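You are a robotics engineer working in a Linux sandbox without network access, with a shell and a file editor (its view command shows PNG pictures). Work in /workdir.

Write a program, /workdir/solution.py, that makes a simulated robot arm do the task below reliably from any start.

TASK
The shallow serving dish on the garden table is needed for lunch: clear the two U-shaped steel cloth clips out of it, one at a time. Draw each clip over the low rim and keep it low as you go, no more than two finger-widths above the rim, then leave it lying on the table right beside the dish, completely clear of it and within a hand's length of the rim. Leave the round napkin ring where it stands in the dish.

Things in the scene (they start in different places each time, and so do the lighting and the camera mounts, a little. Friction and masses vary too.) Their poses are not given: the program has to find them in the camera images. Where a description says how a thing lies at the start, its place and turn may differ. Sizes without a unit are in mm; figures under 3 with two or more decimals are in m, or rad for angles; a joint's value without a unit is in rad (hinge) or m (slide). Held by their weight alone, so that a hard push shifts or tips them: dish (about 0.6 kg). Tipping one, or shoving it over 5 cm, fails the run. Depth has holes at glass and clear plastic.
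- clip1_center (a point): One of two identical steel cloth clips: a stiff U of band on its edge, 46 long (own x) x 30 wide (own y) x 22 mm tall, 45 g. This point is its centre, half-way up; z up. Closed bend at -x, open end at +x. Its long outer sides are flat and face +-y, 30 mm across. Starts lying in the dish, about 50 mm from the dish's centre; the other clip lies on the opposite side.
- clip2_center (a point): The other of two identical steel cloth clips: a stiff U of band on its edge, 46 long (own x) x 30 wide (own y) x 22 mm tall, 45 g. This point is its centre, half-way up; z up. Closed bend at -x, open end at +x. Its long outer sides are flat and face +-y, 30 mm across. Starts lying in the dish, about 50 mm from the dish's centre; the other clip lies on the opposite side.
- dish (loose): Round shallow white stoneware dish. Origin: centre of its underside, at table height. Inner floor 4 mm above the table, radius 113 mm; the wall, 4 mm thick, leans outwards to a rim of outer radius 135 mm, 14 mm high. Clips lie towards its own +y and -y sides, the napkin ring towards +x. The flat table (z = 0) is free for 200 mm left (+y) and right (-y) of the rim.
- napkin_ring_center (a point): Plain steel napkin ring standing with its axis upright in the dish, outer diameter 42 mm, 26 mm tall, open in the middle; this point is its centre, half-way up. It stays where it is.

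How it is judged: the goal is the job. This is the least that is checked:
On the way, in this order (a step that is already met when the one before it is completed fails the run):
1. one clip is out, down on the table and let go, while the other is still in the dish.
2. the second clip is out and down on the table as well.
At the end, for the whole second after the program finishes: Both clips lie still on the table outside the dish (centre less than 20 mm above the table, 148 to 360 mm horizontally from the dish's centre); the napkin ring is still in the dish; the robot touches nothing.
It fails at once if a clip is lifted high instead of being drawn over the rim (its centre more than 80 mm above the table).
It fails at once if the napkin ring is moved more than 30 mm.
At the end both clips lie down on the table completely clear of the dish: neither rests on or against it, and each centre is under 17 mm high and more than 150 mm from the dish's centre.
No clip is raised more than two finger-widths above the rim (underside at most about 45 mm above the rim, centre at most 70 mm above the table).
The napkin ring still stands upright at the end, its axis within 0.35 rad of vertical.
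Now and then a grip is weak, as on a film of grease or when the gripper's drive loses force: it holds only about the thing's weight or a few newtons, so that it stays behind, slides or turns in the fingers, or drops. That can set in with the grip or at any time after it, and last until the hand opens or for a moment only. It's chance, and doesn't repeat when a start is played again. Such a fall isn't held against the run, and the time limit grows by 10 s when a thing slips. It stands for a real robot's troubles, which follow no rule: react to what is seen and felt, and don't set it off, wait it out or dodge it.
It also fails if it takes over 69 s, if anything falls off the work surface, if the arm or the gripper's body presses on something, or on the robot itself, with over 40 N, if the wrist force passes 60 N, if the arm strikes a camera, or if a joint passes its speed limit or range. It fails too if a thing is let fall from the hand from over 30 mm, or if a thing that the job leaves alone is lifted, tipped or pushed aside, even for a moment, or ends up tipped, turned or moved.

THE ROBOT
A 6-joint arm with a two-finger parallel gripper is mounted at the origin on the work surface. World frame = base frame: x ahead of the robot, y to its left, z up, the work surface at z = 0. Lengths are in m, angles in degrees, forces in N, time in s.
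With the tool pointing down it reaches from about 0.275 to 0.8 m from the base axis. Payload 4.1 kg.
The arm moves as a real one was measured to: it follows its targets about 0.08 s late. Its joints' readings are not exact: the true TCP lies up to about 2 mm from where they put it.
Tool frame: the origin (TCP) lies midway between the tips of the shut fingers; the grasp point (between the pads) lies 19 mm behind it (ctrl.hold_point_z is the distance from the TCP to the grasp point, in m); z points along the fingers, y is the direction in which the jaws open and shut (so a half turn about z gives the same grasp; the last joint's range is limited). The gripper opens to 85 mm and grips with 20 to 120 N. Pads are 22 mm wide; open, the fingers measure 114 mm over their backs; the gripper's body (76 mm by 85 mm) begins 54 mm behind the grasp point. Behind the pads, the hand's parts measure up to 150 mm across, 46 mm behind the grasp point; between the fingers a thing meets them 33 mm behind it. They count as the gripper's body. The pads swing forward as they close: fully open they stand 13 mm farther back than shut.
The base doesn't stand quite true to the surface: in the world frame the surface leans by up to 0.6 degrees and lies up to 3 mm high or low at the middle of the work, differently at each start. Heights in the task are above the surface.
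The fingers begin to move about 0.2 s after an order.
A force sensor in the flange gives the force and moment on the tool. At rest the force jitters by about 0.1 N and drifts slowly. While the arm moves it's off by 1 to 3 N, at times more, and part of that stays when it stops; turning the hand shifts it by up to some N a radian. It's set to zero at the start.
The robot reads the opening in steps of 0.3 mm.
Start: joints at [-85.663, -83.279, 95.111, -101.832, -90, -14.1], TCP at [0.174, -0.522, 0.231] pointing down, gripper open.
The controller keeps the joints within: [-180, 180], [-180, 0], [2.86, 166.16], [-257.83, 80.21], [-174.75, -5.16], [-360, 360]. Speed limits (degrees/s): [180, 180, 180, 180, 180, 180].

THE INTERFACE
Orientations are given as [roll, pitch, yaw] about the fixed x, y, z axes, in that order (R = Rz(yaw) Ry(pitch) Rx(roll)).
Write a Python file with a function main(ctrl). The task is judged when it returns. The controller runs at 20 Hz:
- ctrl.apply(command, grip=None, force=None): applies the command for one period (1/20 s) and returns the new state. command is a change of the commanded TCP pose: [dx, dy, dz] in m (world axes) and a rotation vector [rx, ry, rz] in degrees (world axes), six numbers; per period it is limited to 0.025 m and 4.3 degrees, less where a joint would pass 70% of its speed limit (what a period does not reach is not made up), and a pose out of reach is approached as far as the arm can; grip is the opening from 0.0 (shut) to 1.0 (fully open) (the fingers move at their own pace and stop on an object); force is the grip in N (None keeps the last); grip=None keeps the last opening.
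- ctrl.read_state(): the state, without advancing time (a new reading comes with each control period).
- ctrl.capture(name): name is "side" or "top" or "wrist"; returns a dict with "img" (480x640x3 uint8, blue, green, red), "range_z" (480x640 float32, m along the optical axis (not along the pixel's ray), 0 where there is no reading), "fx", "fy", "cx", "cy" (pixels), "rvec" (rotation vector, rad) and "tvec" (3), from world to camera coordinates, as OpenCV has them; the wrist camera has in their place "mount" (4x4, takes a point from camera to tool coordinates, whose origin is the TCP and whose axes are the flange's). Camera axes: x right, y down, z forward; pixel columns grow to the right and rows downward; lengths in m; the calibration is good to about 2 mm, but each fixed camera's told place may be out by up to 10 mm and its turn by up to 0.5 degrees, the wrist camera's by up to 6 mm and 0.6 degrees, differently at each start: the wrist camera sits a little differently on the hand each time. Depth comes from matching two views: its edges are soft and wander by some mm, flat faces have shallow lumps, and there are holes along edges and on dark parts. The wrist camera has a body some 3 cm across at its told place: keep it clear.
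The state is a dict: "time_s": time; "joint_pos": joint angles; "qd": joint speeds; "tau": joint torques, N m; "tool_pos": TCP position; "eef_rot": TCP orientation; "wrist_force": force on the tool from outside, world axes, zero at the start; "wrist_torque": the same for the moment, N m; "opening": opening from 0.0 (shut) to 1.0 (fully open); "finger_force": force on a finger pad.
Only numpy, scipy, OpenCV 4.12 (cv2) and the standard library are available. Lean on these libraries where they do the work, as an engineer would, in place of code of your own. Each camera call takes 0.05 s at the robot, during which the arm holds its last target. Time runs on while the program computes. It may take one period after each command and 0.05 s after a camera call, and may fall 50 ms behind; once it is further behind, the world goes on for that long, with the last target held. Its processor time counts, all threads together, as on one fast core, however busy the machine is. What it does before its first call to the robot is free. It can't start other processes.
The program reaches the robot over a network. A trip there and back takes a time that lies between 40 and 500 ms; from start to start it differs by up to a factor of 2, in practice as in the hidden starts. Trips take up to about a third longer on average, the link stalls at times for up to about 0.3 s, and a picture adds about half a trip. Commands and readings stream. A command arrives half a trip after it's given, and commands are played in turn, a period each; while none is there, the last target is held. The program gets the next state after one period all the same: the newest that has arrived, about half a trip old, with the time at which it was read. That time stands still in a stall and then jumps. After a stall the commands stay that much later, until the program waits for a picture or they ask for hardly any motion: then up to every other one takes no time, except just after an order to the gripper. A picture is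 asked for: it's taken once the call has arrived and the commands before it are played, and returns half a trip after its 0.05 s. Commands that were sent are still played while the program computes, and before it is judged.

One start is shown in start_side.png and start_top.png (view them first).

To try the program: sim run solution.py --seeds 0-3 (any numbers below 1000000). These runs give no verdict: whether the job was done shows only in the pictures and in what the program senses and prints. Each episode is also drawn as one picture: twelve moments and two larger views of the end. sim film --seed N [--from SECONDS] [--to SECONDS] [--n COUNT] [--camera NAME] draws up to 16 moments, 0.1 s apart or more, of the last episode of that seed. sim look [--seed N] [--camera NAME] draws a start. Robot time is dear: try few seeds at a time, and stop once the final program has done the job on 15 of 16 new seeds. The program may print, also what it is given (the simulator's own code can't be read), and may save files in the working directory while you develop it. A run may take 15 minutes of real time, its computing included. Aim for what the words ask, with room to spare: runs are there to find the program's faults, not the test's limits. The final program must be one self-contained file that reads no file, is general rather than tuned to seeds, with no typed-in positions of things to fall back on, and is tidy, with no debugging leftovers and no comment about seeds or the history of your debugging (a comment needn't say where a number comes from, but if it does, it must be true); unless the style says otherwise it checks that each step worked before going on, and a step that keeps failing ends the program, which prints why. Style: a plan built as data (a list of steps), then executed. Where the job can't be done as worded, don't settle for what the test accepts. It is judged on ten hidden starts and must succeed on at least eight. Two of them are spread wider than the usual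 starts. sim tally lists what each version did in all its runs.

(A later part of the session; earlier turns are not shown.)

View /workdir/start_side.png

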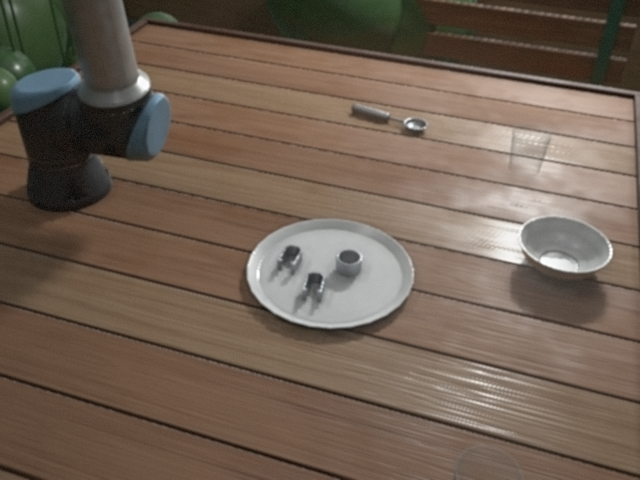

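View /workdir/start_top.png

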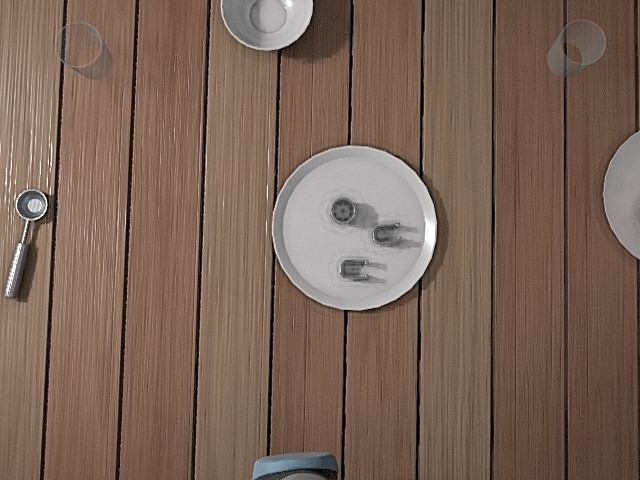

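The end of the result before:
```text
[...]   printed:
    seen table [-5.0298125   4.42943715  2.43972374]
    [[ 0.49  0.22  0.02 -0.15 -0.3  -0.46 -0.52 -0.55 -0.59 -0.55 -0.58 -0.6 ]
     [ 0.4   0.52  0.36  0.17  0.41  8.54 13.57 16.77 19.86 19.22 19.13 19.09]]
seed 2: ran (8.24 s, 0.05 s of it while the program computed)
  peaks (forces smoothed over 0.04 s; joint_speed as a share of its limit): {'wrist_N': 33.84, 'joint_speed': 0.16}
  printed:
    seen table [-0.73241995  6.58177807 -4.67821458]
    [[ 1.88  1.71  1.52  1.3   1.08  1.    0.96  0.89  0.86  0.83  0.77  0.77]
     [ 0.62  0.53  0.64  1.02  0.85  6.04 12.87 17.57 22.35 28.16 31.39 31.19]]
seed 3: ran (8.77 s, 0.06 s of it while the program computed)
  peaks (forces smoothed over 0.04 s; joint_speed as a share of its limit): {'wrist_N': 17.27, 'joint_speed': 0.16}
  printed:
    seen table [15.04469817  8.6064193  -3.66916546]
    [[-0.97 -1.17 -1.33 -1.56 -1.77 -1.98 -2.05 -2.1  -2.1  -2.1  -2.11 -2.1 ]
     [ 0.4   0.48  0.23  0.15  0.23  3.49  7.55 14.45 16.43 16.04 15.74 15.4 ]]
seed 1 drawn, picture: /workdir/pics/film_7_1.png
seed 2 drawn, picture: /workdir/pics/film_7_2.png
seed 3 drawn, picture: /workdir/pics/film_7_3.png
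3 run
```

```bash
cd /workdir; cat > solution.py <<'E'
"""Clear two U-shaped clips out of a shallow dish and lay them on the table beside it.

The top camera finds the dish; the wrist camera, corrected against the finger pads, measures all
else. The job is a list of steps (build_plan), each of which checks its own result (execute).
Lengths are in m and angles in rad. A "height" is above the table, a "z" is in the world frame.
"""
from dataclasses import dataclass
from typing import Callable

import cv2
import numpy as np
from scipy.optimize import least_squares
from scipy.spatial import cKDTree
from scipy.spatial.transform import Rotation

MM = 1e-3
PERIOD = 0.05

# The things
FLOOR_HEIGHT, FLOOR_RADIUS = 4 * MM, 113 * MM
RIM_HEIGHT, RIM_RADIUS, WALL = 14 * MM, 135 * MM, 4 * MM
CLIP_LENGTH, CLIP_WIDTH, CLIP_HEIGHT = 46 * MM, 30 * MM, 22 * MM
RING_RADIUS = 21 * MM
HALF_BAND = 1.5 * MM

# The hand
STROKE = 85 * MM
PAD_HALF_WIDTH, FINGER_THICKNESS = 11 * MM, 14.5 * MM
PAD_EDGE_Z = -18.5 * MM      # tool z at which the open pads' flat sides end in the depth image
GRIP_FORCE = 20.0
TOUCH_FORCE, BUMP_FORCE = 3.0, 7.0
REACH = (0.30, 0.77)

# The job
SURVEY_HEIGHT, SEARCH_HEIGHT, HOVER_HEIGHT = 0.19, 0.12, 0.058   # of the TCP
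CARRY_HEIGHT = 28 * MM       # of the clip's underside: 14 mm above the rim
GRIP_DEPTH = 16 * MM         # of the TCP below the clip's top
PLACE_RADIUS = 188 * MM      # of the clip's centre from the dish's centre
MAX_SAG = 3 * MM             # a clip that has moved more than this in the fingers is slipping
MAX_FAILURES = 4

# Peak speeds, m/s and rad/s
TRAVEL, CARRY, VERTICAL, LOWER, CREEP = 0.35, 0.12, 0.04, 0.018, 0.002
TURN = np.radians(75)


class StepFailed(Exception):
    """A step did not have the result it was meant to have."""


def require(condition, reason):
    if not condition:
        raise StepFailed(reason)


# ---------------------------------------------------------------- geometry

def norm(v):
    return np.linalg.norm(v, axis=-1)


def direction(angle):
    return np.stack([np.cos(angle), np.sin(angle)], axis=-1)


def wrap(angle, period=2 * np.pi):
    return (angle + period / 2) % period - period / 2


def to_local(points, origin, yaw):
    """Points on the plane as seen from a frame at `origin`, turned by `yaw`."""
    return (points - origin) @ np.column_stack([direction(yaw), direction(yaw + np.pi / 2)])


def box_distance(points, half_size):
    return norm(np.maximum(np.abs(points) - half_size, 0))


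def fit_plane(points):
    """(a, b, c) of z = a x + b y + c, ignoring outliers."""
    design = np.column_stack([points[:, :2], np.ones(len(points))])
    error = np.abs(points[:, 2] - np.median(points[:, 2]))
    for _ in range(4):
        inlier = error <= 3 * np.median(error)
        plane = np.linalg.lstsq(design[inlier], points[inlier, 2], rcond=None)[0]
        error = np.abs(points[:, 2] - design @ plane)
    return plane


def plane_z(plane, xy):
    return xy @ plane[:2] + plane[2]


def robust_fit(residual, start):
    """Best parameters for residuals in m, and the typical residual that remains."""
    fit = least_squares(lambda p: residual(p) / MM, start, loss="soft_l1", x_scale="jac")
    return fit.x, np.mean(np.abs(fit.fun)) * MM


def dish_height(radius):
    """Height of the dish's upper face, or of the table, at a distance from the dish's centre."""
    return np.interp(radius, [FLOOR_RADIUS, RIM_RADIUS - WALL, RIM_RADIUS + 2 * MM, RIM_RADIUS + 3 * MM],
                     [FLOOR_HEIGHT, RIM_HEIGHT, RIM_HEIGHT, 0])


# ---------------------------------------------------------------- perception

def point_image(picture, camera_pose):
    """Every pixel as a point in the frame that `camera_pose` leads to; NaN where there's no depth."""
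    depth = np.where(picture["range_z"] > 0, picture["range_z"], np.float32(np.nan))
    rows, cols = np.indices(depth.shape, dtype=np.float32)
    points = np.dstack([(cols - picture["cx"]) / picture["fx"] * depth,
                        (rows - picture["cy"]) / picture["fy"] * depth, depth])
    return cv2.transform(points.astype(np.float32), camera_pose[:3])


def find_dish(picture):
    """Rough centre of the dish in a fixed camera's picture: a white disc of its size on wood."""
    cell, corner, size = 4 * MM, np.array([0.1, -0.7]), (220, 350)
    grid = corner + cell * np.indices(size).transpose(1, 2, 0)
    rotation = cv2.Rodrigues(picture["rvec"])[0]
    seen = np.dstack([grid, np.full(size, RIM_HEIGHT)]) @ rotation.T + picture["tvec"]
    pixels = seen[..., :2] / seen[..., 2:] * [picture["fx"], picture["fy"]] + [picture["cx"], picture["cy"]]
    saturation = cv2.cvtColor(cv2.blur(picture["img"], (3, 3)), cv2.COLOR_BGR2HSV)[..., 1]
    white = np.clip(1 - saturation / np.median(saturation), 0, 1).astype(np.float32)
    white = cv2.remap(white, pixels.astype(np.float32), None, cv2.INTER_LINEAR)
    radius = cell * np.hypot(*np.mgrid[-42:43, -42:43])
    disc, around = radius < RIM_RADIUS, (radius >= RIM_RADIUS) & (radius < RIM_RADIUS + 30 * MM)
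    score = cv2.filter2D(white, -1, disc / disc.sum() - around / around.sum())
    require(score.max() > 0.3, "no white dish in the top picture")
    return grid[np.unravel_index(score.argmax(), size)]


def find_clutter(picture, dish):
    """Ground plan of the things around the dish, glass (a hole in the depth) included."""
    to_camera = np.eye(4)
    to_camera[:3, :3], to_camera[:3, 3] = cv2.Rodrigues(picture["rvec"])[0], picture["tvec"]
    depth = cv2.medianBlur(picture["range_z"], 5)
    glass = cv2.erode((depth == 0).astype(np.uint8), np.ones((7, 7)))[::4, ::4] > 0
    filled = dict(picture, range_z=np.where(depth > 0, depth, np.median(depth)))
    points = point_image(filled, np.linalg.inv(to_camera))[::4, ::4]
    height = points[..., 2] - plane_z(fit_plane(points.reshape(-1, 3)), points[..., :2])
    outside = norm(points[..., :2] - dish) > RIM_RADIUS + 20 * MM
    return points[outside & (glass | (height > 15 * MM))][:, :2]


def mount_error(picture):
    """How far the wrist camera shows the fully open pads from where they are, in tool axes."""
    x, y, z = point_image(picture, picture["mount"]).reshape(-1, 3).T
    inner_face = (np.abs(z + 32 * MM) < 8 * MM) & (np.abs(x) < 4 * MM) & (np.abs(y - STROKE / 2) < 10 * MM)
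    require(inner_face.sum() > 100, "the wrist camera does not show the pads")
    dy = np.median(y[inner_face]) - STROKE / 2
    pads = (np.abs(np.abs(y - dy) - STROKE / 2 - 3.5 * MM) < 2 * MM) & (z > -40 * MM) & (z < 0)
    side = np.median(x[pads & (x > 2 * MM) & (z < -26 * MM)])
    edge = np.percentile(z[pads & (np.abs(x - side) < 1 * MM)], 99)
    error = np.array([side - PAD_HALF_WIDTH, dy, edge - PAD_EDGE_Z])
    require(norm(error) < 12 * MM, "the pads are not where the wrist camera should show them")
    return error


def clusters(points, cell=1.5 * MM):
    """Separate things among points (x, y, height), each thinned to its top point per grid cell."""
    if len(points) == 0:
        return []
    points = points[np.argsort(-points[:, 2])]
    cells = ((points[:, :2] - points[:, :2].min(axis=0)) / cell).astype(int)
    cells, first = np.unique(cells, axis=0, return_index=True)
    grid = np.zeros(cells.max(axis=0) + 1, np.uint8)
    grid[tuple(cells.T)] = 1
    count, labels = cv2.connectedComponents(cv2.dilate(grid, np.ones((5, 5))))
    groups = [points[first][labels[tuple(cells.T)] == label] for label in range(1, count)]
    return [group for group in groups if len(group) >= 50]


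def fit_ring(points):
    xy = points[:, :2]
    return robust_fit(lambda c: norm(xy - c) - (RING_RADIUS - HALF_BAND), xy.mean(axis=0))


@dataclass
class Clip:
    xy: np.ndarray
    yaw: float            # of its long axis
    width: float          # across its long axis
    top: float            # height of its top, midway along
    flat: bool            # lies level on the dish's floor or on the table
    outline: np.ndarray   # ground plan of what was seen of it


def fit_clip(points):
    """Pose of a clip from its U, or from its bounding box when it has fallen on its side."""
    xy = points[:, :2]
    bend_radius, bend_x = (CLIP_WIDTH / 2 - HALF_BAND), (CLIP_WIDTH - CLIP_LENGTH) / 2

    def off_band(pose):
        x, y = to_local(xy, pose[:2], pose[2]).T
        across = np.hypot(np.minimum(x - bend_x, 0), y) - bend_radius
        return np.hypot(across, np.maximum(x - (CLIP_LENGTH / 2 - HALF_BAND), 0))

    centre, sides, angle = cv2.minAreaRect((xy / MM).astype(np.float32))
    centre, sides = np.array(centre) * MM, np.array(sides) * MM
    starts = [np.append(centre, yaw) for yaw in np.radians(np.arange(0, 360, 10))]
    pose, misfit = robust_fit(off_band, min(starts, key=lambda p: off_band(p).mean()))
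    width = CLIP_WIDTH
    if misfit > 2.5 * MM:
        pose = np.append(centre, np.radians(angle + (0 if sides[0] > sides[1] else 90)))
        width = sides.min()
    along = to_local(xy, pose[:2], pose[2])[:, 0]
    halves = [np.percentile(points[half, 2], 80) for half in (along < np.median(along), along >= np.median(along))]
    flat = abs(halves[0] - halves[1]) < 3 * MM and max(halves) < CLIP_WIDTH + FLOOR_HEIGHT + 2 * MM
    return Clip(pose[:2], pose[2], width, np.mean(halves), flat, xy)


class View:
    """A wrist picture as points in the world, with the hand left out and the table fitted."""

    def __init__(self, tool_points, tool_pose, dish):
        hand = cv2.dilate((tool_points[..., 2] < 2 * MM).astype(np.uint8), np.ones((15, 15))) > 0
        points = tool_points[~hand & np.isfinite(tool_points[..., 2])][::2]
        self.points = points @ tool_pose[:3, :3].T + tool_pose[:3, 3]
        self.dish = dish
        sample = self.points[::8]
        radius = norm(sample[:, :2] - dish)
        level = (radius < FLOOR_RADIUS - 10 * MM) | (radius > RIM_RADIUS + 15 * MM)
        require(level.sum() > 500, "the wrist camera does not show the table")
        sample = sample[level] - np.outer(dish_height(radius[level]), [0, 0, 1])
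        self.table = fit_plane(sample)
        self.points[:, 2] -= plane_z(self.table, self.points[:, :2])

    def dish_centre(self):
        """The dish's centre, from the sloping inner wall."""
        radius, height = norm(self.points[:, :2] - self.dish), self.points[:, 2]
        wall = self.points[(np.abs(radius - RIM_RADIUS) < 35 * MM) & (np.abs(height - 13 * MM) < 2 * MM)]
        require(len(wall) > 300, "the wrist camera does not show the dish's rim")
        wall = wall[::len(wall) // 300, :2]
        circle, misfit = robust_fit(lambda p: norm(wall - p[:2]) - p[2], np.append(self.dish, RIM_RADIUS))
        require(abs(circle[2] - RIM_RADIUS) < 10 * MM and misfit < 6 * MM, "the rim does not have the dish's shape")
        return circle[:2]

    def things(self, known=None):
        """Things that stand above the dish or the table, less those with the ground plan `known`."""
        radius = norm(self.points[:, :2] - self.dish)
        threshold = np.interp(radius - RIM_RADIUS, np.array([-25, -12, 5, 9]) * MM,
                              np.array([17, 18, 18, 13]) * MM)
        points = self.points[(self.points[:, 2] > threshold) & (self.points[:, 2] < 60 * MM)]
        if known is not None and len(points):
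            points = points[cKDTree(known).query(points[:, :2])[0] > 4 * MM]
        return [group for group in clusters(points) if np.ptp(group[:, :2], axis=0).max() < 70 * MM]


def clip_ends(tool_points, width):
    """Tool z of the top of a gripped clip's two ends, which stick out from between the pads."""
    x, y, z = tool_points.reshape(-1, 3).T
    between = (np.abs(y) < width / 2 - 1.5 * MM) & (z > -40 * MM) & (z < 25 * MM)
    ends = [z[between & (np.abs(x - middle) < 9 * MM)] for middle in (-22 * MM, 22 * MM)]
    return np.array([np.partition(end, 40)[40] if len(end) > 40 else 25 * MM for end in ends])


# ---------------------------------------------------------------- grasp and route

@dataclass
class Grasp:
    xy: np.ndarray
    yaw: float
    gap: float         # opening of the fingers on the way down
    height: float      # of the TCP
    clearance: float   # of the fingers from the other things


def plan_grasp(clip, obstacles, dish, hand_yaw):
    """A grip on the clip's long sides, opened as wide as the things around it allow."""
    yaw = hand_yaw + wrap(clip.yaw - hand_yaw, np.pi)
    half_finger = np.array([PAD_HALF_WIDTH, FINGER_THICKNESS / 2])
    for play in (8 * MM, 6 * MM, 4 * MM):
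        gap = min(clip.width + 2 * play, STROKE)
        local = np.abs(to_local(obstacles, clip.xy, yaw))
        clearance = box_distance(local - [0, gap / 2 + half_finger[1]], half_finger).min()
        if clearance > play:
            break
    reach = gap / 2 + FINGER_THICKNESS
    swept = np.mgrid[-1:1:9j, -1:1:31j].reshape(2, -1).T * [PAD_HALF_WIDTH, reach]
    ground = dish_height(norm(swept - to_local(dish, clip.xy, yaw))).max()
    return Grasp(clip.xy, yaw, gap, max(clip.top - GRIP_DEPTH, ground + 3 * MM), clearance)


def plan_route(start, yaw, dish, obstacles, clutter):
    """Waypoints to a free spot left or right of the dish: short, and wide of the other things."""
    def clearance(places, half_size):
        return box_distance(to_local(obstacles[None, ::3], places[:, None], yaw), half_size).min()

    half_clip = np.array([CLIP_LENGTH, CLIP_WIDTH]) / 2
    half_hand = half_clip + [0, 8 * MM + FINGER_THICKNESS]
    wanted = min(25 * MM, clearance(start[None], half_clip))
    bearings = np.radians([side * angle for side in (1, -1) for angle in range(60, 121, 10)])
    spots = [spot for spot in dish + PLACE_RADIUS * direction(bearings)
             if REACH[0] < norm(spot) < REACH[1] and clearance(spot[None], half_hand) > 20 * MM
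             and not np.any(norm(clutter - spot) < 90 * MM)]
    require(spots, "no free spot beside the dish")
    detours = [via for via in start + 55 * MM * direction(np.radians(np.arange(0, 360, 30)))
               if REACH[0] < norm(via) < REACH[1] and norm(via - dish) < PLACE_RADIUS]

    def cost(route):
        legs = list(zip([start] + route, route))
        path = np.vstack([np.linspace(a, b, 16) for a, b in legs])
        shortfall = max(wanted - clearance(path, half_clip), 0)
        return sum(norm(b - a) + 30 * MM for a, b in legs) + 25 * shortfall

    return min([[spot] for spot in spots] + [[via, spot] for spot in spots for via in detours], key=cost)


# ---------------------------------------------------------------- robot

class Robot:
    """The arm with its tool pointing down, the gripper and the wrist camera."""

    def __init__(self, ctrl):
        self.ctrl = ctrl
        self.state = ctrl.read_state()
        self.target = np.append(self.state["tool_pos"], np.radians(self.state["eef_rot"][2]))  # x, y, z, yaw
        self.camera_error = np.zeros(3)

    @property
    def gap(self):
        return self.state["opening"] * STROKE

    @property
    def force_up(self):
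        return self.state["wrist_force"][2]

    def step(self, change=(0.0, 0.0, 0.0, 0.0), **gripper):
        self.state = self.ctrl.apply([*change[:3], 0.0, 0.0, np.degrees(change[3])], **gripper)
        self.target = self.target + change

    def wait_until(self, condition, timeout):
        deadline = self.state["time_s"] + timeout
        while not condition():
            if self.state["time_s"] > deadline:
                return False
            self.step()
        return True

    def lag(self):
        """What separates the last reading from the target."""
        return np.append(self.target[:3] - self.state["tool_pos"],
                         wrap(self.target[3] - np.radians(self.state["eef_rot"][2])))

    def move(self, xy=None, z=None, yaw=None, speed=TRAVEL, guard=None):
        """Go smoothly along a line and come to rest. `guard` is called each period and may raise."""
        goal = self.target.copy()
        for index, value in ((slice(0, 2), xy), (2, z), (3, yaw)):
            if value is not None:
                goal[index] = value
        change = goal - self.target
        distance = norm(change[:3])
        duration = max(1.5 * distance / speed, 1.5 * abs(change[3]) / TURN, 2.5 * np.sqrt(distance), 0.15)
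        phase = np.linspace(0, 1, int(np.ceil(duration / PERIOD)) + 1)
        for share in np.diff(phase ** 2 * (3 - 2 * phase)):
            self.step(share * change)
            if guard:
                guard()
        if not self.wait_until(lambda: norm(self.lag()[:3]) < 0.4 * MM and abs(self.lag()[3]) < 0.003, 2.0):
            self.target = self.target - self.lag()
            raise StepFailed("the arm did not reach its target")

    def bump_guard(self):
        """A guard that, on pressing down on something, goes back up to where that was felt."""
        rest = self.force_up

        def guard():
            if self.force_up - rest > BUMP_FORCE:
                self.move(z=self.state["tool_pos"][2] + 2 * MM)
                raise StepFailed("bumped into something on the way down")
        return guard

    def feel_down(self, distance):
        """Creep down until something is touched, but no farther than `distance`."""
        rest = self.force_up
        for _ in range(int(distance / (CREEP * PERIOD))):
            self.step((0.0, 0.0, -CREEP * PERIOD, 0.0))
            if self.force_up - rest > TOUCH_FORCE:
                self.step((0.0, 0.0, -self.lag()[2], 0.0))
                return

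    def order_gap(self, gap):
        self.step(grip=gap / STROKE, force=GRIP_FORCE)

    def open_to(self, gap):
        self.order_gap(gap)
        require(self.wait_until(lambda: abs(self.gap - gap) < 1.5 * MM, 3.0), "the fingers did not open")

    def fingers_at_rest(self):
        for _ in range(15):
            gap, until = self.gap, self.state["time_s"] + 0.2
            self.wait_until(lambda: self.state["time_s"] >= until, 1.0)
            if abs(self.gap - gap) < 0.5 * MM:
                return

    def close(self):
        start = self.gap
        self.order_gap(0.0)
        require(self.wait_until(lambda: self.gap < start - 1.5 * MM, 2.0), "the fingers did not close")
        self.fingers_at_rest()

    def look(self):
        """What the wrist camera sees, as a point image in the tool frame, and the tool's pose."""
        picture = self.ctrl.capture("wrist")
        self.step()
        mount = picture["mount"].copy()
        mount[:3, 3] -= self.camera_error
        pose = np.eye(4)
        pose[:3, :3] = Rotation.from_euler("xyz", self.state["eef_rot"], degrees=True).as_matrix()
        pose[:3, 3] = self.state["tool_pos"]
        return point_image(picture, mount), pose


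# ---------------------------------------------------------------- the steps

class Job:
    """What is known about the scene, and the steps that act on it."""

    def __init__(self, robot):
        self.robot = robot
        self.table = np.zeros(3)   # plane, renewed with each view
        self.dish = self.clutter = self.ring = None
        self.clips = []
        self.grasp = None
        self.grip_z = self.grip_width = self.grip_ends = None   # as found on closing the fingers
        self.hang = None           # of the clip's underside below the TCP, at most

    def z_at(self, xy, height):
        return plane_z(self.table, xy) + height

    def view(self, sight=None):
        view = View(*(sight or self.robot.look()), self.dish)
        self.table = view.table
        return view

    def others(self, index):
        """Ground plan of the ring and the other clip."""
        ring = self.ring + RING_RADIUS * direction(np.radians(np.arange(0, 360, 5)))
        return np.vstack([ring, self.clips[1 - index].outline])

    def look_from(self, xy, height, yaw):
        self.robot.move(xy, self.z_at(xy, height), yaw)
        return self.view()

    def measure_clip(self, index, view, within):
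        """Renew a clip's pose from the thing nearest to where it should be."""
        expected = self.clips[index].xy
        things = view.things(known=self.others(index))
        things = [t for t in things if norm(t[:, :2].mean(axis=0) - expected) < within]
        require(things, "the clip is not where it should be")
        self.clips[index] = fit_clip(min(things, key=lambda t: norm(t[:, :2].mean(axis=0) - expected)))
        return self.clips[index]

    def lies_beside_dish(self, index):
        clip = self.clips[index]
        gap = norm(clip.outline - self.dish).min() - RIM_RADIUS
        return clip.flat and 10 * MM < gap < 90 * MM

    def sag(self, tool_points):
        """How far each end of the clip has sunk in the fingers since it was gripped."""
        return clip_ends(tool_points, self.grip_width) - self.grip_ends

    def holding_guard(self, index):
        def guard():
            self.clips[index].xy = self.robot.state["tool_pos"][:2]
            require(self.robot.gap > min(self.grip_width - 3 * MM, CLIP_WIDTH - 3 * MM),
                    "the clip slipped out of the fingers")
        return guard

    def lower_onto(self, index, touch_z):
        """Lower the held clip until it rests, which it can at a TCP z of `touch_z` at the earliest."""
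        bump, holding = self.robot.bump_guard(), self.holding_guard(index)
        self.robot.move(z=min(touch_z + 1.5 * MM, self.robot.target[2]), speed=LOWER,
                        guard=lambda: (bump(), holding()))
        lowest = self.z_at(self.robot.target[:2], dish_height(norm(self.robot.target[:2] - self.dish)) + 2 * MM)
        doubt = 5 * MM if self.clips[index].flat else RIM_HEIGHT + 2 * MM
        self.robot.feel_down(min(doubt, self.robot.target[2] - lowest))

    def calibrate(self):
        self.robot.open_to(STROKE)
        self.robot.camera_error = np.mean([mount_error(self.robot.ctrl.capture("wrist")) for _ in range(2)], axis=0)

    def locate_dish(self):
        picture = self.robot.ctrl.capture("top")
        self.dish = find_dish(picture)
        self.clutter = find_clutter(picture, self.dish)

    def view_dish(self):
        """The things in the dish, seen from above it."""
        view = self.look_from(self.dish, SURVEY_HEIGHT, 0.0)
        self.dish = view.dish = view.dish_centre()
        return [t for t in view.things() if norm(t[:, :2].mean(axis=0) - self.dish) < RIM_RADIUS]

    def survey(self):
        things = self.view_dish()
        require(len(things) == 3, f"{len(things)} things seen in the dish instead of 3")
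        things.sort(key=lambda t: fit_ring(t)[1])
        self.ring, misfit = fit_ring(things[0])
        require(misfit < 2.5 * MM, "no ring seen in the dish")
        self.clips = [fit_clip(t) for t in things[1:]]
        room = [plan_grasp(self.clips[i], self.others(i), self.dish, 0.0).clearance for i in (0, 1)]
        if room[1] > room[0]:
            self.clips.reverse()

    def aim(self, index):
        for _ in range(3):
            grasp = plan_grasp(self.clips[index], self.others(index), self.dish, 0.0 if self.grasp is None
                               else self.grasp.yaw)
            self.robot.order_gap(grasp.gap)
            height = max(HOVER_HEIGHT, self.clips[index].top + 30 * MM)
            clip = self.measure_clip(index, self.look_from(grasp.xy, height, grasp.yaw), within=30 * MM)
            self.grasp = plan_grasp(clip, self.others(index), self.dish, grasp.yaw)
            if norm(self.grasp.xy - grasp.xy) < 6 * MM and abs(self.grasp.yaw - grasp.yaw) < np.radians(15):
                require(self.grasp.clearance > 1.5 * MM, "no room for the fingers beside the clip")
                return
        raise StepFailed("the clip looks different each time")

    def straddle(self, index):
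        self.robot.open_to(self.grasp.gap)
        self.robot.move(self.grasp.xy, self.robot.target[2] - 15 * MM, self.grasp.yaw)
        self.robot.move(z=self.z_at(self.grasp.xy, self.grasp.height), speed=VERTICAL, guard=self.robot.bump_guard())

    def grip(self, index):
        self.robot.close()
        self.grip_width, self.grip_z = self.robot.gap, self.robot.target[2]
        require(CLIP_HEIGHT - 3 * MM < self.grip_width < self.clips[index].width + 5 * MM,
                f"the fingers closed to {self.grip_width / MM:.0f} mm, which is not the clip")
        self.grip_ends = clip_ends(self.robot.look()[0], self.grip_width)
        inside = norm(self.clips[index].outline - self.dish).max() < RIM_RADIUS
        self.hang = self.grasp.height - (FLOOR_HEIGHT if inside else 0.0)

    def lift(self, index):
        self.robot.move(z=self.z_at(self.grasp.xy, CARRY_HEIGHT + self.hang), speed=VERTICAL,
                        guard=self.holding_guard(index))
        sag = self.sag(self.robot.look()[0])
        require(sag.min() < GRIP_DEPTH + 2 * MM, "the clip stayed behind")
        if np.abs(sag).max() > MAX_SAG:
            self.lower_onto(index, self.grip_z + max(sag.max(), 0))
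            raise StepFailed("the clip slid in the fingers and was put back")

    def carry(self, index):
        for xy in plan_route(self.grasp.xy, self.grasp.yaw, self.dish, self.others(index), self.clutter):
            self.robot.move(xy, self.z_at(xy, CARRY_HEIGHT + self.hang), speed=CARRY, guard=self.holding_guard(index))

    def set_down(self, index):
        sight = self.robot.look()
        self.view(sight)
        sag = self.sag(sight[0])
        require(sag.min() < GRIP_DEPTH + 2 * MM, "the clip is no longer in the fingers")
        self.lower_onto(index, self.z_at(self.robot.target[:2], self.hang + max(sag.max(), 0)))

    def let_go(self, index):
        self.robot.open_to(self.grasp.gap)
        xy = self.robot.target[:2]
        self.robot.move(z=self.z_at(xy, HOVER_HEIGHT), speed=CARRY)
        self.measure_clip(index, self.view(), within=30 * MM)
        require(self.lies_beside_dish(index), "the clip does not lie clear of the dish")
        self.grasp = None

    def final_check(self):
        things = self.view_dish()
        require(len(things) == 1, f"{len(things)} things seen in the dish instead of the ring alone")
        ring, misfit = fit_ring(things[0])
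        require(misfit < 2.5 * MM and norm(ring - self.ring) < 10 * MM, "the ring does not stand where it stood")

    def recover(self, index):
        """Free the hand and find the clip again. True if it has come to lie beside the dish."""
        robot = self.robot
        robot.fingers_at_rest()
        if robot.gap > 2 * MM and self.grasp is not None:
            robot.open_to(self.grasp.gap)
        robot.move(z=self.z_at(robot.target[:2], HOVER_HEIGHT + 20 * MM), speed=CARRY)
        robot.open_to(STROKE)
        self.grasp = None
        view = self.look_from(self.clips[index].xy - 20 * MM * direction(robot.target[3]), SEARCH_HEIGHT, None)
        self.measure_clip(index, view, within=120 * MM)
        return self.lies_beside_dish(index)


# ---------------------------------------------------------------- the plan

@dataclass(frozen=True)
class Step:
    name: str
    action: Callable
    clip: int = None   # which clip it works on; the steps of a clip are repeated together


CLIP_STEPS = [
    ("measure it from close above", Job.aim),
    ("lower the fingers on both sides", Job.straddle),
    ("grip it", Job.grip),
    ("raise it just above the rim", Job.lift),
    ("draw it over the rim", Job.carry),
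    ("set it down on the table", Job.set_down),
    ("let go and see that it lies clear", Job.let_go),
]


def build_plan():
    return [
        Step("calibrate the wrist camera", Job.calibrate),
        Step("find the dish", Job.locate_dish),
        Step("find the clips and the ring", Job.survey),
        *(Step(f"clip {clip + 1}: {name}", action, clip) for clip in (0, 1) for name, action in CLIP_STEPS),
        Step("see that only the ring is left", Job.final_check),
    ]


def execute(plan, job):
    """Run the steps in turn, repeating what fails. True if all of them were done."""
    position, failures, recovering = 0, {}, False
    while position < len(plan):
        step = plan[position]
        group = [position] if step.clip is None else [i for i, s in enumerate(plan) if s.clip == step.clip]
        try:
            if recovering:
                position = group[-1] + 1 if job.recover(step.clip) else group[0]
                recovering = False
            else:
                step.action(job, *(() if step.clip is None else (step.clip,)))
                position += 1
        except StepFailed as reason:
            name = f"clip {step.clip + 1}: find it again" if recovering else step.name
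            print(f"{job.robot.state['time_s']:.1f} s, {name}: {reason}")
            failures[group[0]] = failures.get(group[0], 0) + 1
            if failures[group[0]] >= MAX_FAILURES:
                print(f"Giving up after {MAX_FAILURES} failures, the last in '{name}': {reason}")
                return False
            recovering = step.clip is not None
    return True


def main(ctrl):
    job = Job(Robot(ctrl))
    if execute(build_plan(), job):
        gaps = [(norm(clip.outline - job.dish).min() - RIM_RADIUS) / MM for clip in job.clips]
        print(f"Done: the clips lie {gaps[0]:.0f} mm and {gaps[1]:.0f} mm from the rim, the ring is in place.")
E
cat > off.py <<'E'
import pickle,glob,time,numpy as np,cv2
import solution as S
from scipy.spatial.transform import Rotation as Ro
np.set_printoptions(precision=1,suppress=True,linewidth=150)
for k in range(3):
    d=pickle.load(open(f'data/p1_{k}.pkl','rb')); d2=pickle.load(open(f'data/p2_{k}.pkl','rb'))
    print('mount',[S.mount_error(c)*1000 for c,s in d['w'][:3]+d2['w'][:1]])
    err=S.mount_error(d['w'][0][0])
    t=time.process_time();dish=S.find_dish(d['top']);cl=S.find_clutter(d['top'],dish);print(dish*1000,len(cl),S.norm(cl-dish).min(),time.process_time()-t)
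    for c,s in d['w'][1:]:
        t=time.process_time()
        M=c['mount'].copy();M[:3,3]-=err
        T=np.eye(4);T[:3,:3]=Ro.from_euler('xyz',s['eef_rot'],degrees=True).as_matrix();T[:3,3]=s['tool_pos']
        v=S.View(S.point_image(c,M),T,dish); dish=v.dish=v.dish_centre(); print(' dish',dish*1000,'z',S.plane_z(v.table,dish)*1000)
        for th in v.things():
            r,m=S.fit_ring(th);c=S.fit_clip(th);print('    ',len(th),'ring',r*1000,round(m*1000,1),'clip',c.xy*1000,np.array([np.degrees(c.yaw)%360,c.width*1000,c.top*1000]),c.flat)
        print('   t',time.process_time()-t)
E
python3 off.py
```

```text
mount [array([-2.5, -4.1,  0.1], dtype=float32), array([-2.5, -4.2,  0.1], dtype=float32), array([-2.5, -4.3, -0.1], dtype=float32), array([-4.7,  0.4,  1.7], dtype=float32)]
[452. 152.] 517 0.2742924633066614 0.07797314899999996
 dish [459.7 139.2] z 0.7994157009884153
     282 ring [402.8 135.6] 3.2 clip [403.3 137. ] [260.1  30.   25.2] True
     286 ring [466.7  85.5] 3.2 clip [467.3  85.8] [221.6  30.   25.8] True
     296 ring [477.5 205.9] 1.2 clip [477.7 206.8] [90.3 40.6 29.7] True
   t 0.2274642859999998
 dish [460.2 139.3] z 0.7861548671316337
     323 ring [403.2 135.6] 3.3 clip [403.2 136.5] [261.1  30.   26. ] True
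     330 ring [466.9  85. ] 3.3 clip [467.7  85.4] [220.7  30.   26.4] True
     351 ring [477.8 206.1] 1.4 clip [477.2 207.2] [94.1 42.8 30.4] True
   t 0.3030072159999997
 dish [461.2 138.5] z 0.7938937806682054
     313 ring [403.7 136.4] 3.3 clip [403.8 137.2] [260.5  30.   26.2] True
     195 ring [468.3  85.8] 3.2 clip [468.7  85.9] [223.5  30.   26.5] True
     282 ring [478.5 206.4] 1.8 clip [475.4 205.1] [136.   38.3  30.1] True
   t 0.22345430900000007
 dish [460.4 137.6] z 0.8416489247780874
     259 ring [403.9 135.5] 3.0 clip [404. 136.] [260.7  30.   26.3] True
     336 ring [468.1  84.4] 3.3 clip [468.7  85.1] [221.5  30.   26.2] True
     380 ring [479.  205.5] 1.9 clip [480.8 207.2] [49.6 43.5 30.2] True
   t 0.2238896640000001
mount [array([-4.6,  0.4,  1.4], dtype=float32), array([-4.7,  0.2,  1.6], dtype=float32), array([-4.7,  0.4,  1.2], dtype=float32), array([ 0.4, -0.1, -2.4], dtype=float32)]
[624.  -4.] 539 0.21936831180446886 0.044373327000000184
 dish [615.6  -5.4] z 0.039251468138390595
     281 ring [579.1 -56.3] 3.2 clip [578.8 -56.5] [18.1 30.  25.4] True
     245 ring [646.5  53.8] 3.2 clip [647.   54.8] [192.   30.   25.4] True
     328 ring [672.8 -33.2] 1.4 clip [673.6 -34.3] [36.4 42.6 29.7] True
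   t 0.2277935539999998
 dish [614.9  -4.5] z -0.03169550324714078
     333 ring [579.3 -56.2] 3.4 clip [578.6 -56.4] [19.4 30.  26.1] True
     276 ring [646.4  54.6] 3.3 clip [647.3  55.4] [191.5  30.   26.2] True
     349 ring [672.6 -32.7] 1.4 clip [672.9 -34.2] [85.5 42.5 30.6] True
   t 0.2716249909999999
 dish [614.6  -4.3] z 0.03539683525116677
     290 ring [578.5 -55.8] 3.2 clip [578.1 -55.7] [18.7 30.  26.3] True
     98 ring [627.7  84.6] 2.4 clip [626.6  85.7] [110.4  30.   24.9] True
     147 ring [644.2  58.6] 3.1 clip [644.2  55.7] [20.3 30.  25.7] True
     329 ring [672.2 -31.5] 1.3 clip [673.1 -31. ] [162.9  42.5  30.4] True
   t 0.27358467600000047
 dish [615.3  -4.4] z -0.036316007711668104
     272 ring [579.7 -54.5] 3.1 clip [579.3 -54.8] [18.  30.  26.3] True
     320 ring [646.9  57. ] 3.4 clip [647.5  56.8] [192.   30.   26.1] True
     375 ring [673.3 -31.1] 2.0 clip [675.1 -31.5] [157.   41.8  30. ] True
   t 0.2564425720000001
mount [array([ 0.3, -0. , -1.5], dtype=float32), array([ 0.3, -0.1, -1.8], dtype=float32), array([ 0.3, -0.1, -1. ], dtype=float32), array([-2.5, -4.3,  0.6], dtype=float32)]
[560. -16.] 530 0.253763460033005 0.041627928999999675
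 dish [559.5  -8.5] z -1.5431552822190775
     268 ring [514.1 -43.1] 3.1 clip [513.7 -43.5] [44.4 30.  25.2] True
     254 ring [579.2  46.2] 3.0 clip [578.7  46.6] [17.  30.  25.6] True
     209 ring [620.6 -13.4] 1.1 clip [616.9 -14.2] [91.1 32.9 29.7] True
   t 0.19957036199999934
 dish [559.3  -8.2] z -1.5655870271109054
     309 ring [514.2 -43.3] 3.2 clip [513.7 -43.5] [44.6 30.  26. ] True
     294 ring [579.1  46.3] 3.3 clip [578.4  46. ] [18.  30.  26.5] True
     200 ring [620.8 -13.7] 1.1 clip [616.1 -14.9] [89.9 32.1 30.5] True
   t 0.23874229699999994
 dish [560.8  -9. ] z -1.5864048712774144
     303 ring [514.7 -43.2] 3.2 clip [514.2 -43.5] [44.3 30.  26.2] True
     227 ring [579.7  45.3] 3.3 clip [579.2  46.1] [15.7 30.  25.8] True
     365 ring [621.4 -13. ] 1.7 clip [622.9 -12.3] [70.6 43.6 30.3] True
   t 0.3826149230000002
 dish [560.5 -10. ] z -1.6530447199537583
     257 ring [514.8 -43.4] 3.2 clip [514.5 -44. ] [44.9 30.  26.5] True
     320 ring [580.5  45.6] 3.4 clip [580.   45.5] [18.9 30.  26.2] True
     174 ring [621.4 -13.7] 1.9 clip [617.8 -12.9] [104.  30.  30.] True
   t 0.3369808179999998
```

```bash
cd /workdir; sed -i 's/PAD_EDGE_Z = -18.5 \* MM/PAD_EDGE_Z = -18.1 * MM/' solution.py
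cat > hooks.py <<'E'

import pickle as _pk
np.set_printoptions(precision=1,suppress=True,linewidth=150)
_bp=build_plan
_sag=Job.sag
_S=[]
def _sg(self,tp):
    r=_sag(self,tp); print('     sag',r*1000,'ends',self.grip_ends*1000); return r
Job.sag=_sg
_fd=Robot.feel_down
def _f(self,d):
    z=self.target[2];f=self.force_up;_fd(self,d);print('     felt %.1f of %.1f mm, F %.1f'%((z-self.target[2])*1000,d*1000,self.force_up-f))
Robot.feel_down=_f
def _w(s):
    def a(job,*args):
        s.action(job,*args); r=job.robot
        x=''
        if s.action is Job.aim:
            g=job.grasp;c=job.clips[s.clip];x='xy %s yaw %.0f gap %.0f h %.1f clr %.1f top %.1f w %.0f flat %s'%((g.xy-job.dish)*1000,np.degrees(g.yaw),g.gap*1e3,g.height*1e3,g.clearance*1e3,c.top*1e3,c.width*1e3,c.flat)
        if s.action is Job.calibrate: x=r.camera_error*1000
        if s.action is Job.survey: x='dish %s ring %s'%(job.dish*1000,(job.ring-job.dish)*1000)
        if s.action is Job.grip: x='gap %.1f ff %.1f'%(r.gap*1000,r.state['finger_force'])
        if s.action is Job.let_go: c=job.clips[s.clip];x='at %s r %.0f top %.1f off %s'%((c.xy-job.dish)*1000,norm(c.xy-job.dish)*1000,c.top*1000,(c.xy-r.target[:2])*1000)
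        if len(x): print('  %.1f %s %s'%(r.state['time_s'],s.action.__name__,x))
    return Step(s.name,a,s.clip)
def build_plan(): return [_w(s) for s in _bp()]
_fr=fit_ring
def fit_ring(p):
    r=_fr(p);print('     ring fit',r[0]*1000,'%.1f'%(r[1]*1000));return r
E
cat solution.py hooks.py > dev.py; sim run dev.py --seeds 0-3
```

```text
seed 0: ran (35.36 s, 0.06 s of it while the program computed)
  peaks (forces smoothed over 0.04 s; joint_speed as a share of its limit): {'wrist_N': 5.01, 'joint_speed': 0.34}
  printed:
      0.0 calibrate [-3.2  1.9 -1.3]
         ring fit [567.6 -47.9] 3.3
         ring fit [644.9 -97.1] 1.7
         ring fit [646.5   6.5] 3.5
         ring fit [644.9 -97.1] 1.7
      3.9 survey dish [620.4 -45.9] ring [ 24.5 -51.2]
      5.3 aim xy [23.4 49.3] yaw 44 gap 46 h 10.4 clr 47.3 top 26.4 w 30 flat True
      8.3 grip gap 29.5 ff 21.9
         sag [2.6 0. ] ends [-19.2 -16.3]
         sag [ 2.5 -0. ] ends [-19.2 -16.3]
         felt 3.8 of 5.0 mm, F 4.7
      17.7 let_go at [ 93.1 163.3] r 188 top 22.4 off [-0.9  0.5]
      19.6 aim xy [-51.4  -4.7] yaw -24 gap 46 h 10.4 clr 57.0 top 26.4 w 30 flat True
      22.6 grip gap 29.5 ff 22.0
         sag [1.8 0.1] ends [-18.4 -16.3]
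         sag [ 2.  -0.1] ends [-18.4 -16.3]
         felt 3.4 of 5.0 mm, F 4.4
      32.3 let_go at [ -93.6 -161.9] r 187 top 22.4 off [0.4 0.9]
         ring fit [645.3 -97.3] 1.6
    Done: the clips lie 27 mm and 36 mm from the rim, the ring is in place.
seed 1: ran (34.71 s, 0.05 s of it while the program computed)
  peaks (forces smoothed over 0.04 s; joint_speed as a share of its limit): {'wrist_N': 8.76, 'joint_speed': 0.49}
  printed:
      0.0 calibrate [-2.5 -4.3 -0.6]
         ring fit [402.7 137.1] 3.2
         ring fit [466.6  86.7] 3.5
         ring fit [477.  206.6] 1.4
         ring fit [477.  206.6] 1.4
      4.0 survey dish [460.  139.4] ring [17.  67.1]
      6.1 aim xy [-56.6  -4.4] yaw 82 gap 46 h 10.4 clr 28.2 top 26.4 w 30 flat True
      9.1 grip gap 29.5 ff 21.7
         sag [ 2.5 -0.1] ends [-19.1 -15.9]
         sag [ 2.4 -0.1] ends [-19.1 -15.9]
         felt 3.7 of 5.0 mm, F 6.0
      18.4 let_go at [ -94.6 -162.3] r 188 top 22.4 off [-0.6  0.5]
      19.8 aim xy [  8.  -53.9] yaw 42 gap 46 h 10.4 clr 68.6 top 26.4 w 30 flat True
      22.8 grip gap 29.5 ff 21.7
         sag [ 2.3 -0. ] ends [-19.  -15.9]
         sag [ 1.9 -0.1] ends [-19.  -15.9]
         felt 3.3 of 5.0 mm, F 5.1
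      31.7 let_go at [  32.  -184.8] r 188 top 22.4 off [-0.6  0.4]
         ring fit [477.1 206.4] 1.5
    Done: the clips lie 30 mm and 33 mm from the rim, the ring is in place.
seed 2: ran (31.87 s, 0.11 s of it while the program computed)
  peaks (forces smoothed over 0.04 s; joint_speed as a share of its limit): {'wrist_N': 5.06, 'joint_speed': 0.24}
  printed:
      0.0 calibrate [-4.6  0.4  0.6]
         ring fit [579.6 -55.5] 3.2
         ring fit [645.9  54.7] 3.3
         ring fit [672.3 -32. ] 1.4
         ring fit [672.3 -32. ] 1.4
      4.0 survey dish [615.4  -4.8] ring [ 56.9 -27.3]
      5.5 aim xy [-35.6 -52.1] yaw 19 gap 46 h 10.3 clr 65.2 top 26.3 w 30 flat True
      8.4 grip gap 29.5 ff 21.7
         sag [ 0.4 -0.1] ends [-16.4 -16.3]
         sag [ 0.4 -0.1] ends [-16.4 -16.3]
         felt 1.7 of 5.0 mm, F 5.0
      16.5 let_go at [ -94.  -163.1] r 188 top 22.1 off [-0.  -0.3]
      18.4 aim xy [30.  60.9] yaw 11 gap 46 h 10.4 clr 33.2 top 26.4 w 30 flat True
      21.3 grip gap 29.5 ff 21.8
         sag [2.2 0.1] ends [-18.6 -16.2]
         sag [2.5 0.3] ends [-18.6 -16.2]
         felt 1.1 of 5.0 mm, F 3.9
      28.9 let_go at [ 93.6 162.5] r 188 top 22.3 off [-0.4 -0.4]
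         ring fit [671.8 -32.1] 1.3
    Done: the clips lie 25 mm and 24 mm from the rim, the ring is in place.
seed 3: ran (54.45 s, 0.12 s of it while the program computed)
  peaks (forces smoothed over 0.04 s; joint_speed as a share of its limit): {'wrist_N': 4.22, 'joint_speed': 0.4}
  printed:
      0.0 calibrate [ 0.2 -0.1 -2. ]
         ring fit [514.3 -42. ] 3.1
         ring fit [579.1  47.6] 3.3
         ring fit [619.9 -12.2] 1.1
         ring fit [619.9 -12.2] 1.1
      3.7 survey dish [559.6  -7.5] ring [60.4 -4.6]
      5.1 aim xy [-45.5 -37.1] yaw 45 gap 46 h 10.4 clr 67.2 top 26.4 w 30 flat True
      8.0 grip gap 29.2 ff 21.7
         sag [4.  0.1] ends [-20.3 -16.5]
         felt 5.0 of 5.0 mm, F -0.8
    13.4 s, clip 1: raise it just above the rim: the clip slid in the fingers and was put back
      17.8 aim xy [-46.1 -36.9] yaw 46 gap 46 h 10.2 clr 66.9 top 26.2 w 30 flat True
      20.8 grip gap 29.7 ff 1.9
    21.5 s, clip 1: raise it just above the rim: the clip slipped out of the fingers
      25.8 aim xy [-48.6 -34.3] yaw 46 gap 46 h 10.3 clr 67.7 top 26.3 w 30 flat True
      28.7 grip gap 29.2 ff 21.7
         sag [ 1.8 -0.1] ends [-18.3 -16.4]
         sag [ 1.9 -0.1] ends [-18.3 -16.4]
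         felt 5.0 of 5.0 mm, F 2.5
      38.4 let_go at [ -94.7 -162.7] r 188 top 22.3 off [-0.7  0.1]
      40.1 aim xy [17.5 53.5] yaw 18 gap 46 h 10.4 clr 12.3 top 26.4 w 30 flat True
      42.9 grip gap 29.2 ff 22.0
         sag [0.9 0. ] ends [-17.7 -16.5]
         sag [1.1 0.1] ends [-17.7 -16.5]
         felt 2.4 of 5.0 mm, F 4.2
      51.5 let_go at [ 64.3 177.2] r 189 top 22.4 off [-0.   0.6]
         ring fit [620.1 -12.6] 1.2
    Done: the clips lie 26 mm and 32 mm from the rim, the ring is in place.
seed 0 drawn, picture: /workdir/pics/film_11_0.png
seed 1 drawn, picture: /workdir/pics/film_11_1.png
seed 2 drawn, picture: /workdir/pics/film_11_2.png
seed 3 drawn, picture: /workdir/pics/film_11_3.png
4 run
```

View /workdir/pics/film_11_3.png

```bash
cd /workdir; cat >> hooks.py <<'E'
_ce=clip_ends
def clip_ends(tp,w):
    import os
    np.savez_compressed('data/h_%d_%d.npz'%(int(abs(_ID[0])*1e6),len(_S)),p=tp.astype('f2'),w=w);_S.append(1)
    return _ce(tp,w)
_ID=[0]
_cal=Job.calibrate
def calibrate(self):
    _cal(self);_ID[0]=float(self.robot.camera_error[0])
Job.calibrate=calibrate
E
cat solution.py hooks.py > dev.py; sim run dev.py --seeds 4 | grep -v "ring fit"; ls data
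cat > h.py <<'E'
import glob,numpy as np,cv2
rows=[]
for f in sorted(glob.glob('data/h_*'))[:6]:
    P=np.load(f)['p'].astype('f4')*1000
    a=cv2.applyColorMap(np.clip(np.nan_to_num(P[...,2]+30)*5,0,255).astype(np.uint8),cv2.COLORMAP_TURBO)[200:,230:530]
    Q=P.reshape(-1,3);Q=Q[(abs(Q[:,1])<20)&(abs(Q[:,0])<40)&(Q[:,2]>-35)&(Q[:,2]<35)]
    b=np.zeros((300,300,3),np.uint8);c=np.zeros((200,300,3),np.uint8)
    R=Q[abs(Q[:,1])<13.2]
    b[(150+R[:,2]*4).astype(int),(150+R[:,0]*3.7).astype(int)]=cv2.applyColorMap(((R[:,1]+14)*9).astype(np.uint8)[:,None],cv2.COLORMAP_TURBO)[:,0]
    R=Q[Q[:,2]<-8];R=R[np.argsort(-R[:,2])]
    c[(100+R[:,1]*3.7).astype(int),(150+R[:,0]*3.7).astype(int)]=cv2.applyColorMap(np.clip((R[:,2]+30)*10,0,255).astype(np.uint8)[:,None],cv2.COLORMAP_TURBO)[:,0]
    rows.append(np.vstack([a,b,c]))
cv2.imwrite('m.png',np.hstack(rows))
E
python3 h.py
```

View /workdir/m.png

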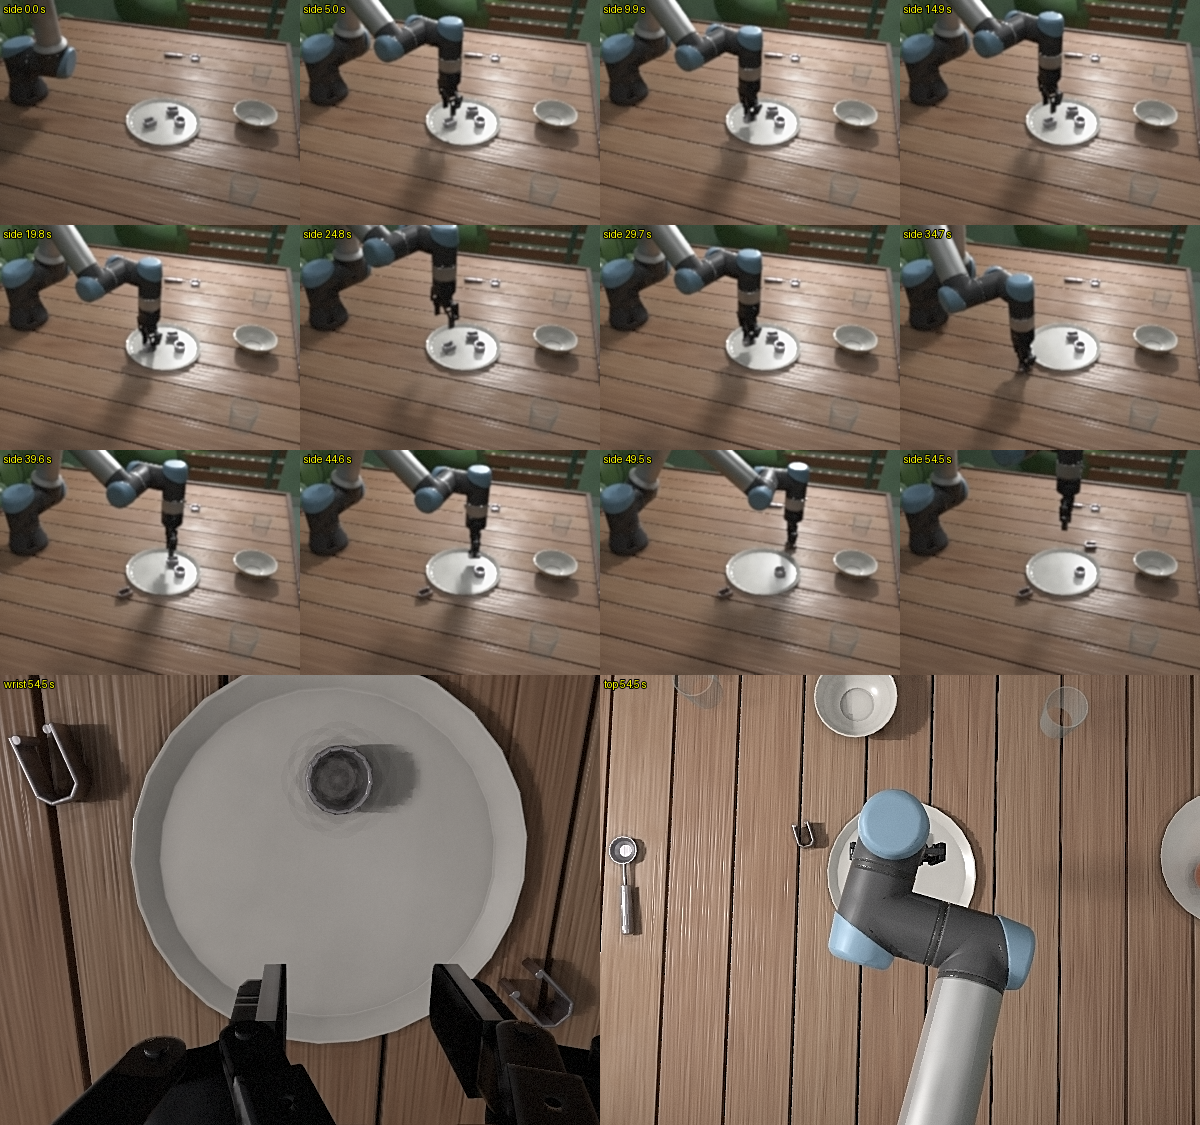

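```text
seed 4: ran (49.18 s)
  peaks (forces smoothed over 0.04 s; joint_speed as a share of its limit): {'wrist_N': 7.51, 'joint_speed': 0.27}
  printed:
      0.0 calibrate [ 1.1 -0.3  4.7]
      4.5 survey dish [548.4 107.7] ring [80.5 -0.8]
      6.1 aim xy [-26.4  44. ] yaw 27 gap 46 h 10.3 clr 31.4 top 26.3 w 30 flat True
      9.3 grip gap 29.5 ff 21.9
         sag [ 0.3 -0. ] ends [-16.5 -15.9]
         sag [ 0.1 -0.1] ends [-16.5 -15.9]
         felt 1.4 of 5.0 mm, F 5.8
      18.0 let_go at [-94.2 163.2] r 188 top 22.4 off [-0.2  0.4]
      19.9 aim xy [ 11.6 -32.7] yaw 15 gap 46 h 10.2 clr 43.5 top 26.2 w 30 flat True
      23.0 grip gap 29.5 ff 21.8
         sag [12.   0.1] ends [-28.4 -16.3]
         felt 5.0 of 5.0 mm, F 1.0
    27.9 s, clip 2: raise it just above the rim: the clip slid in the fingers and was put back
      32.5 aim xy [  9.  -34.1] yaw 14 gap 46 h 10.2 clr 46.1 top 26.2 w 30 flat True
      35.9 grip gap 29.5 ff 21.9
         sag [2.5 0. ] ends [-20.9 -16.2]
         sag [3.8 0.1] ends [-20.9 -16.2]
         felt 5.0 of 5.0 mm, F -0.4
      46.0 let_go at [  32.4 -184.6] r 187 top 22.1 off [-0.2  0.5]
    Done: the clips lie 37 mm and 37 mm from the rim, the ring is in place.
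seed 4 drawn, picture: /workdir/pics/film_12_4.png
1 run
h_1147_0.npz
h_1147_1.npz
h_1147_2.npz
h_1147_3.npz
h_1147_4.npz
h_1147_5.npz
h_1147_6.npz
h_1147_7.npz
p0.pkl
p1_0.pkl
p1_1.pkl
p1_2.pkl
p2_0.pkl
p2_1.pkl
p2_2.pkl
```

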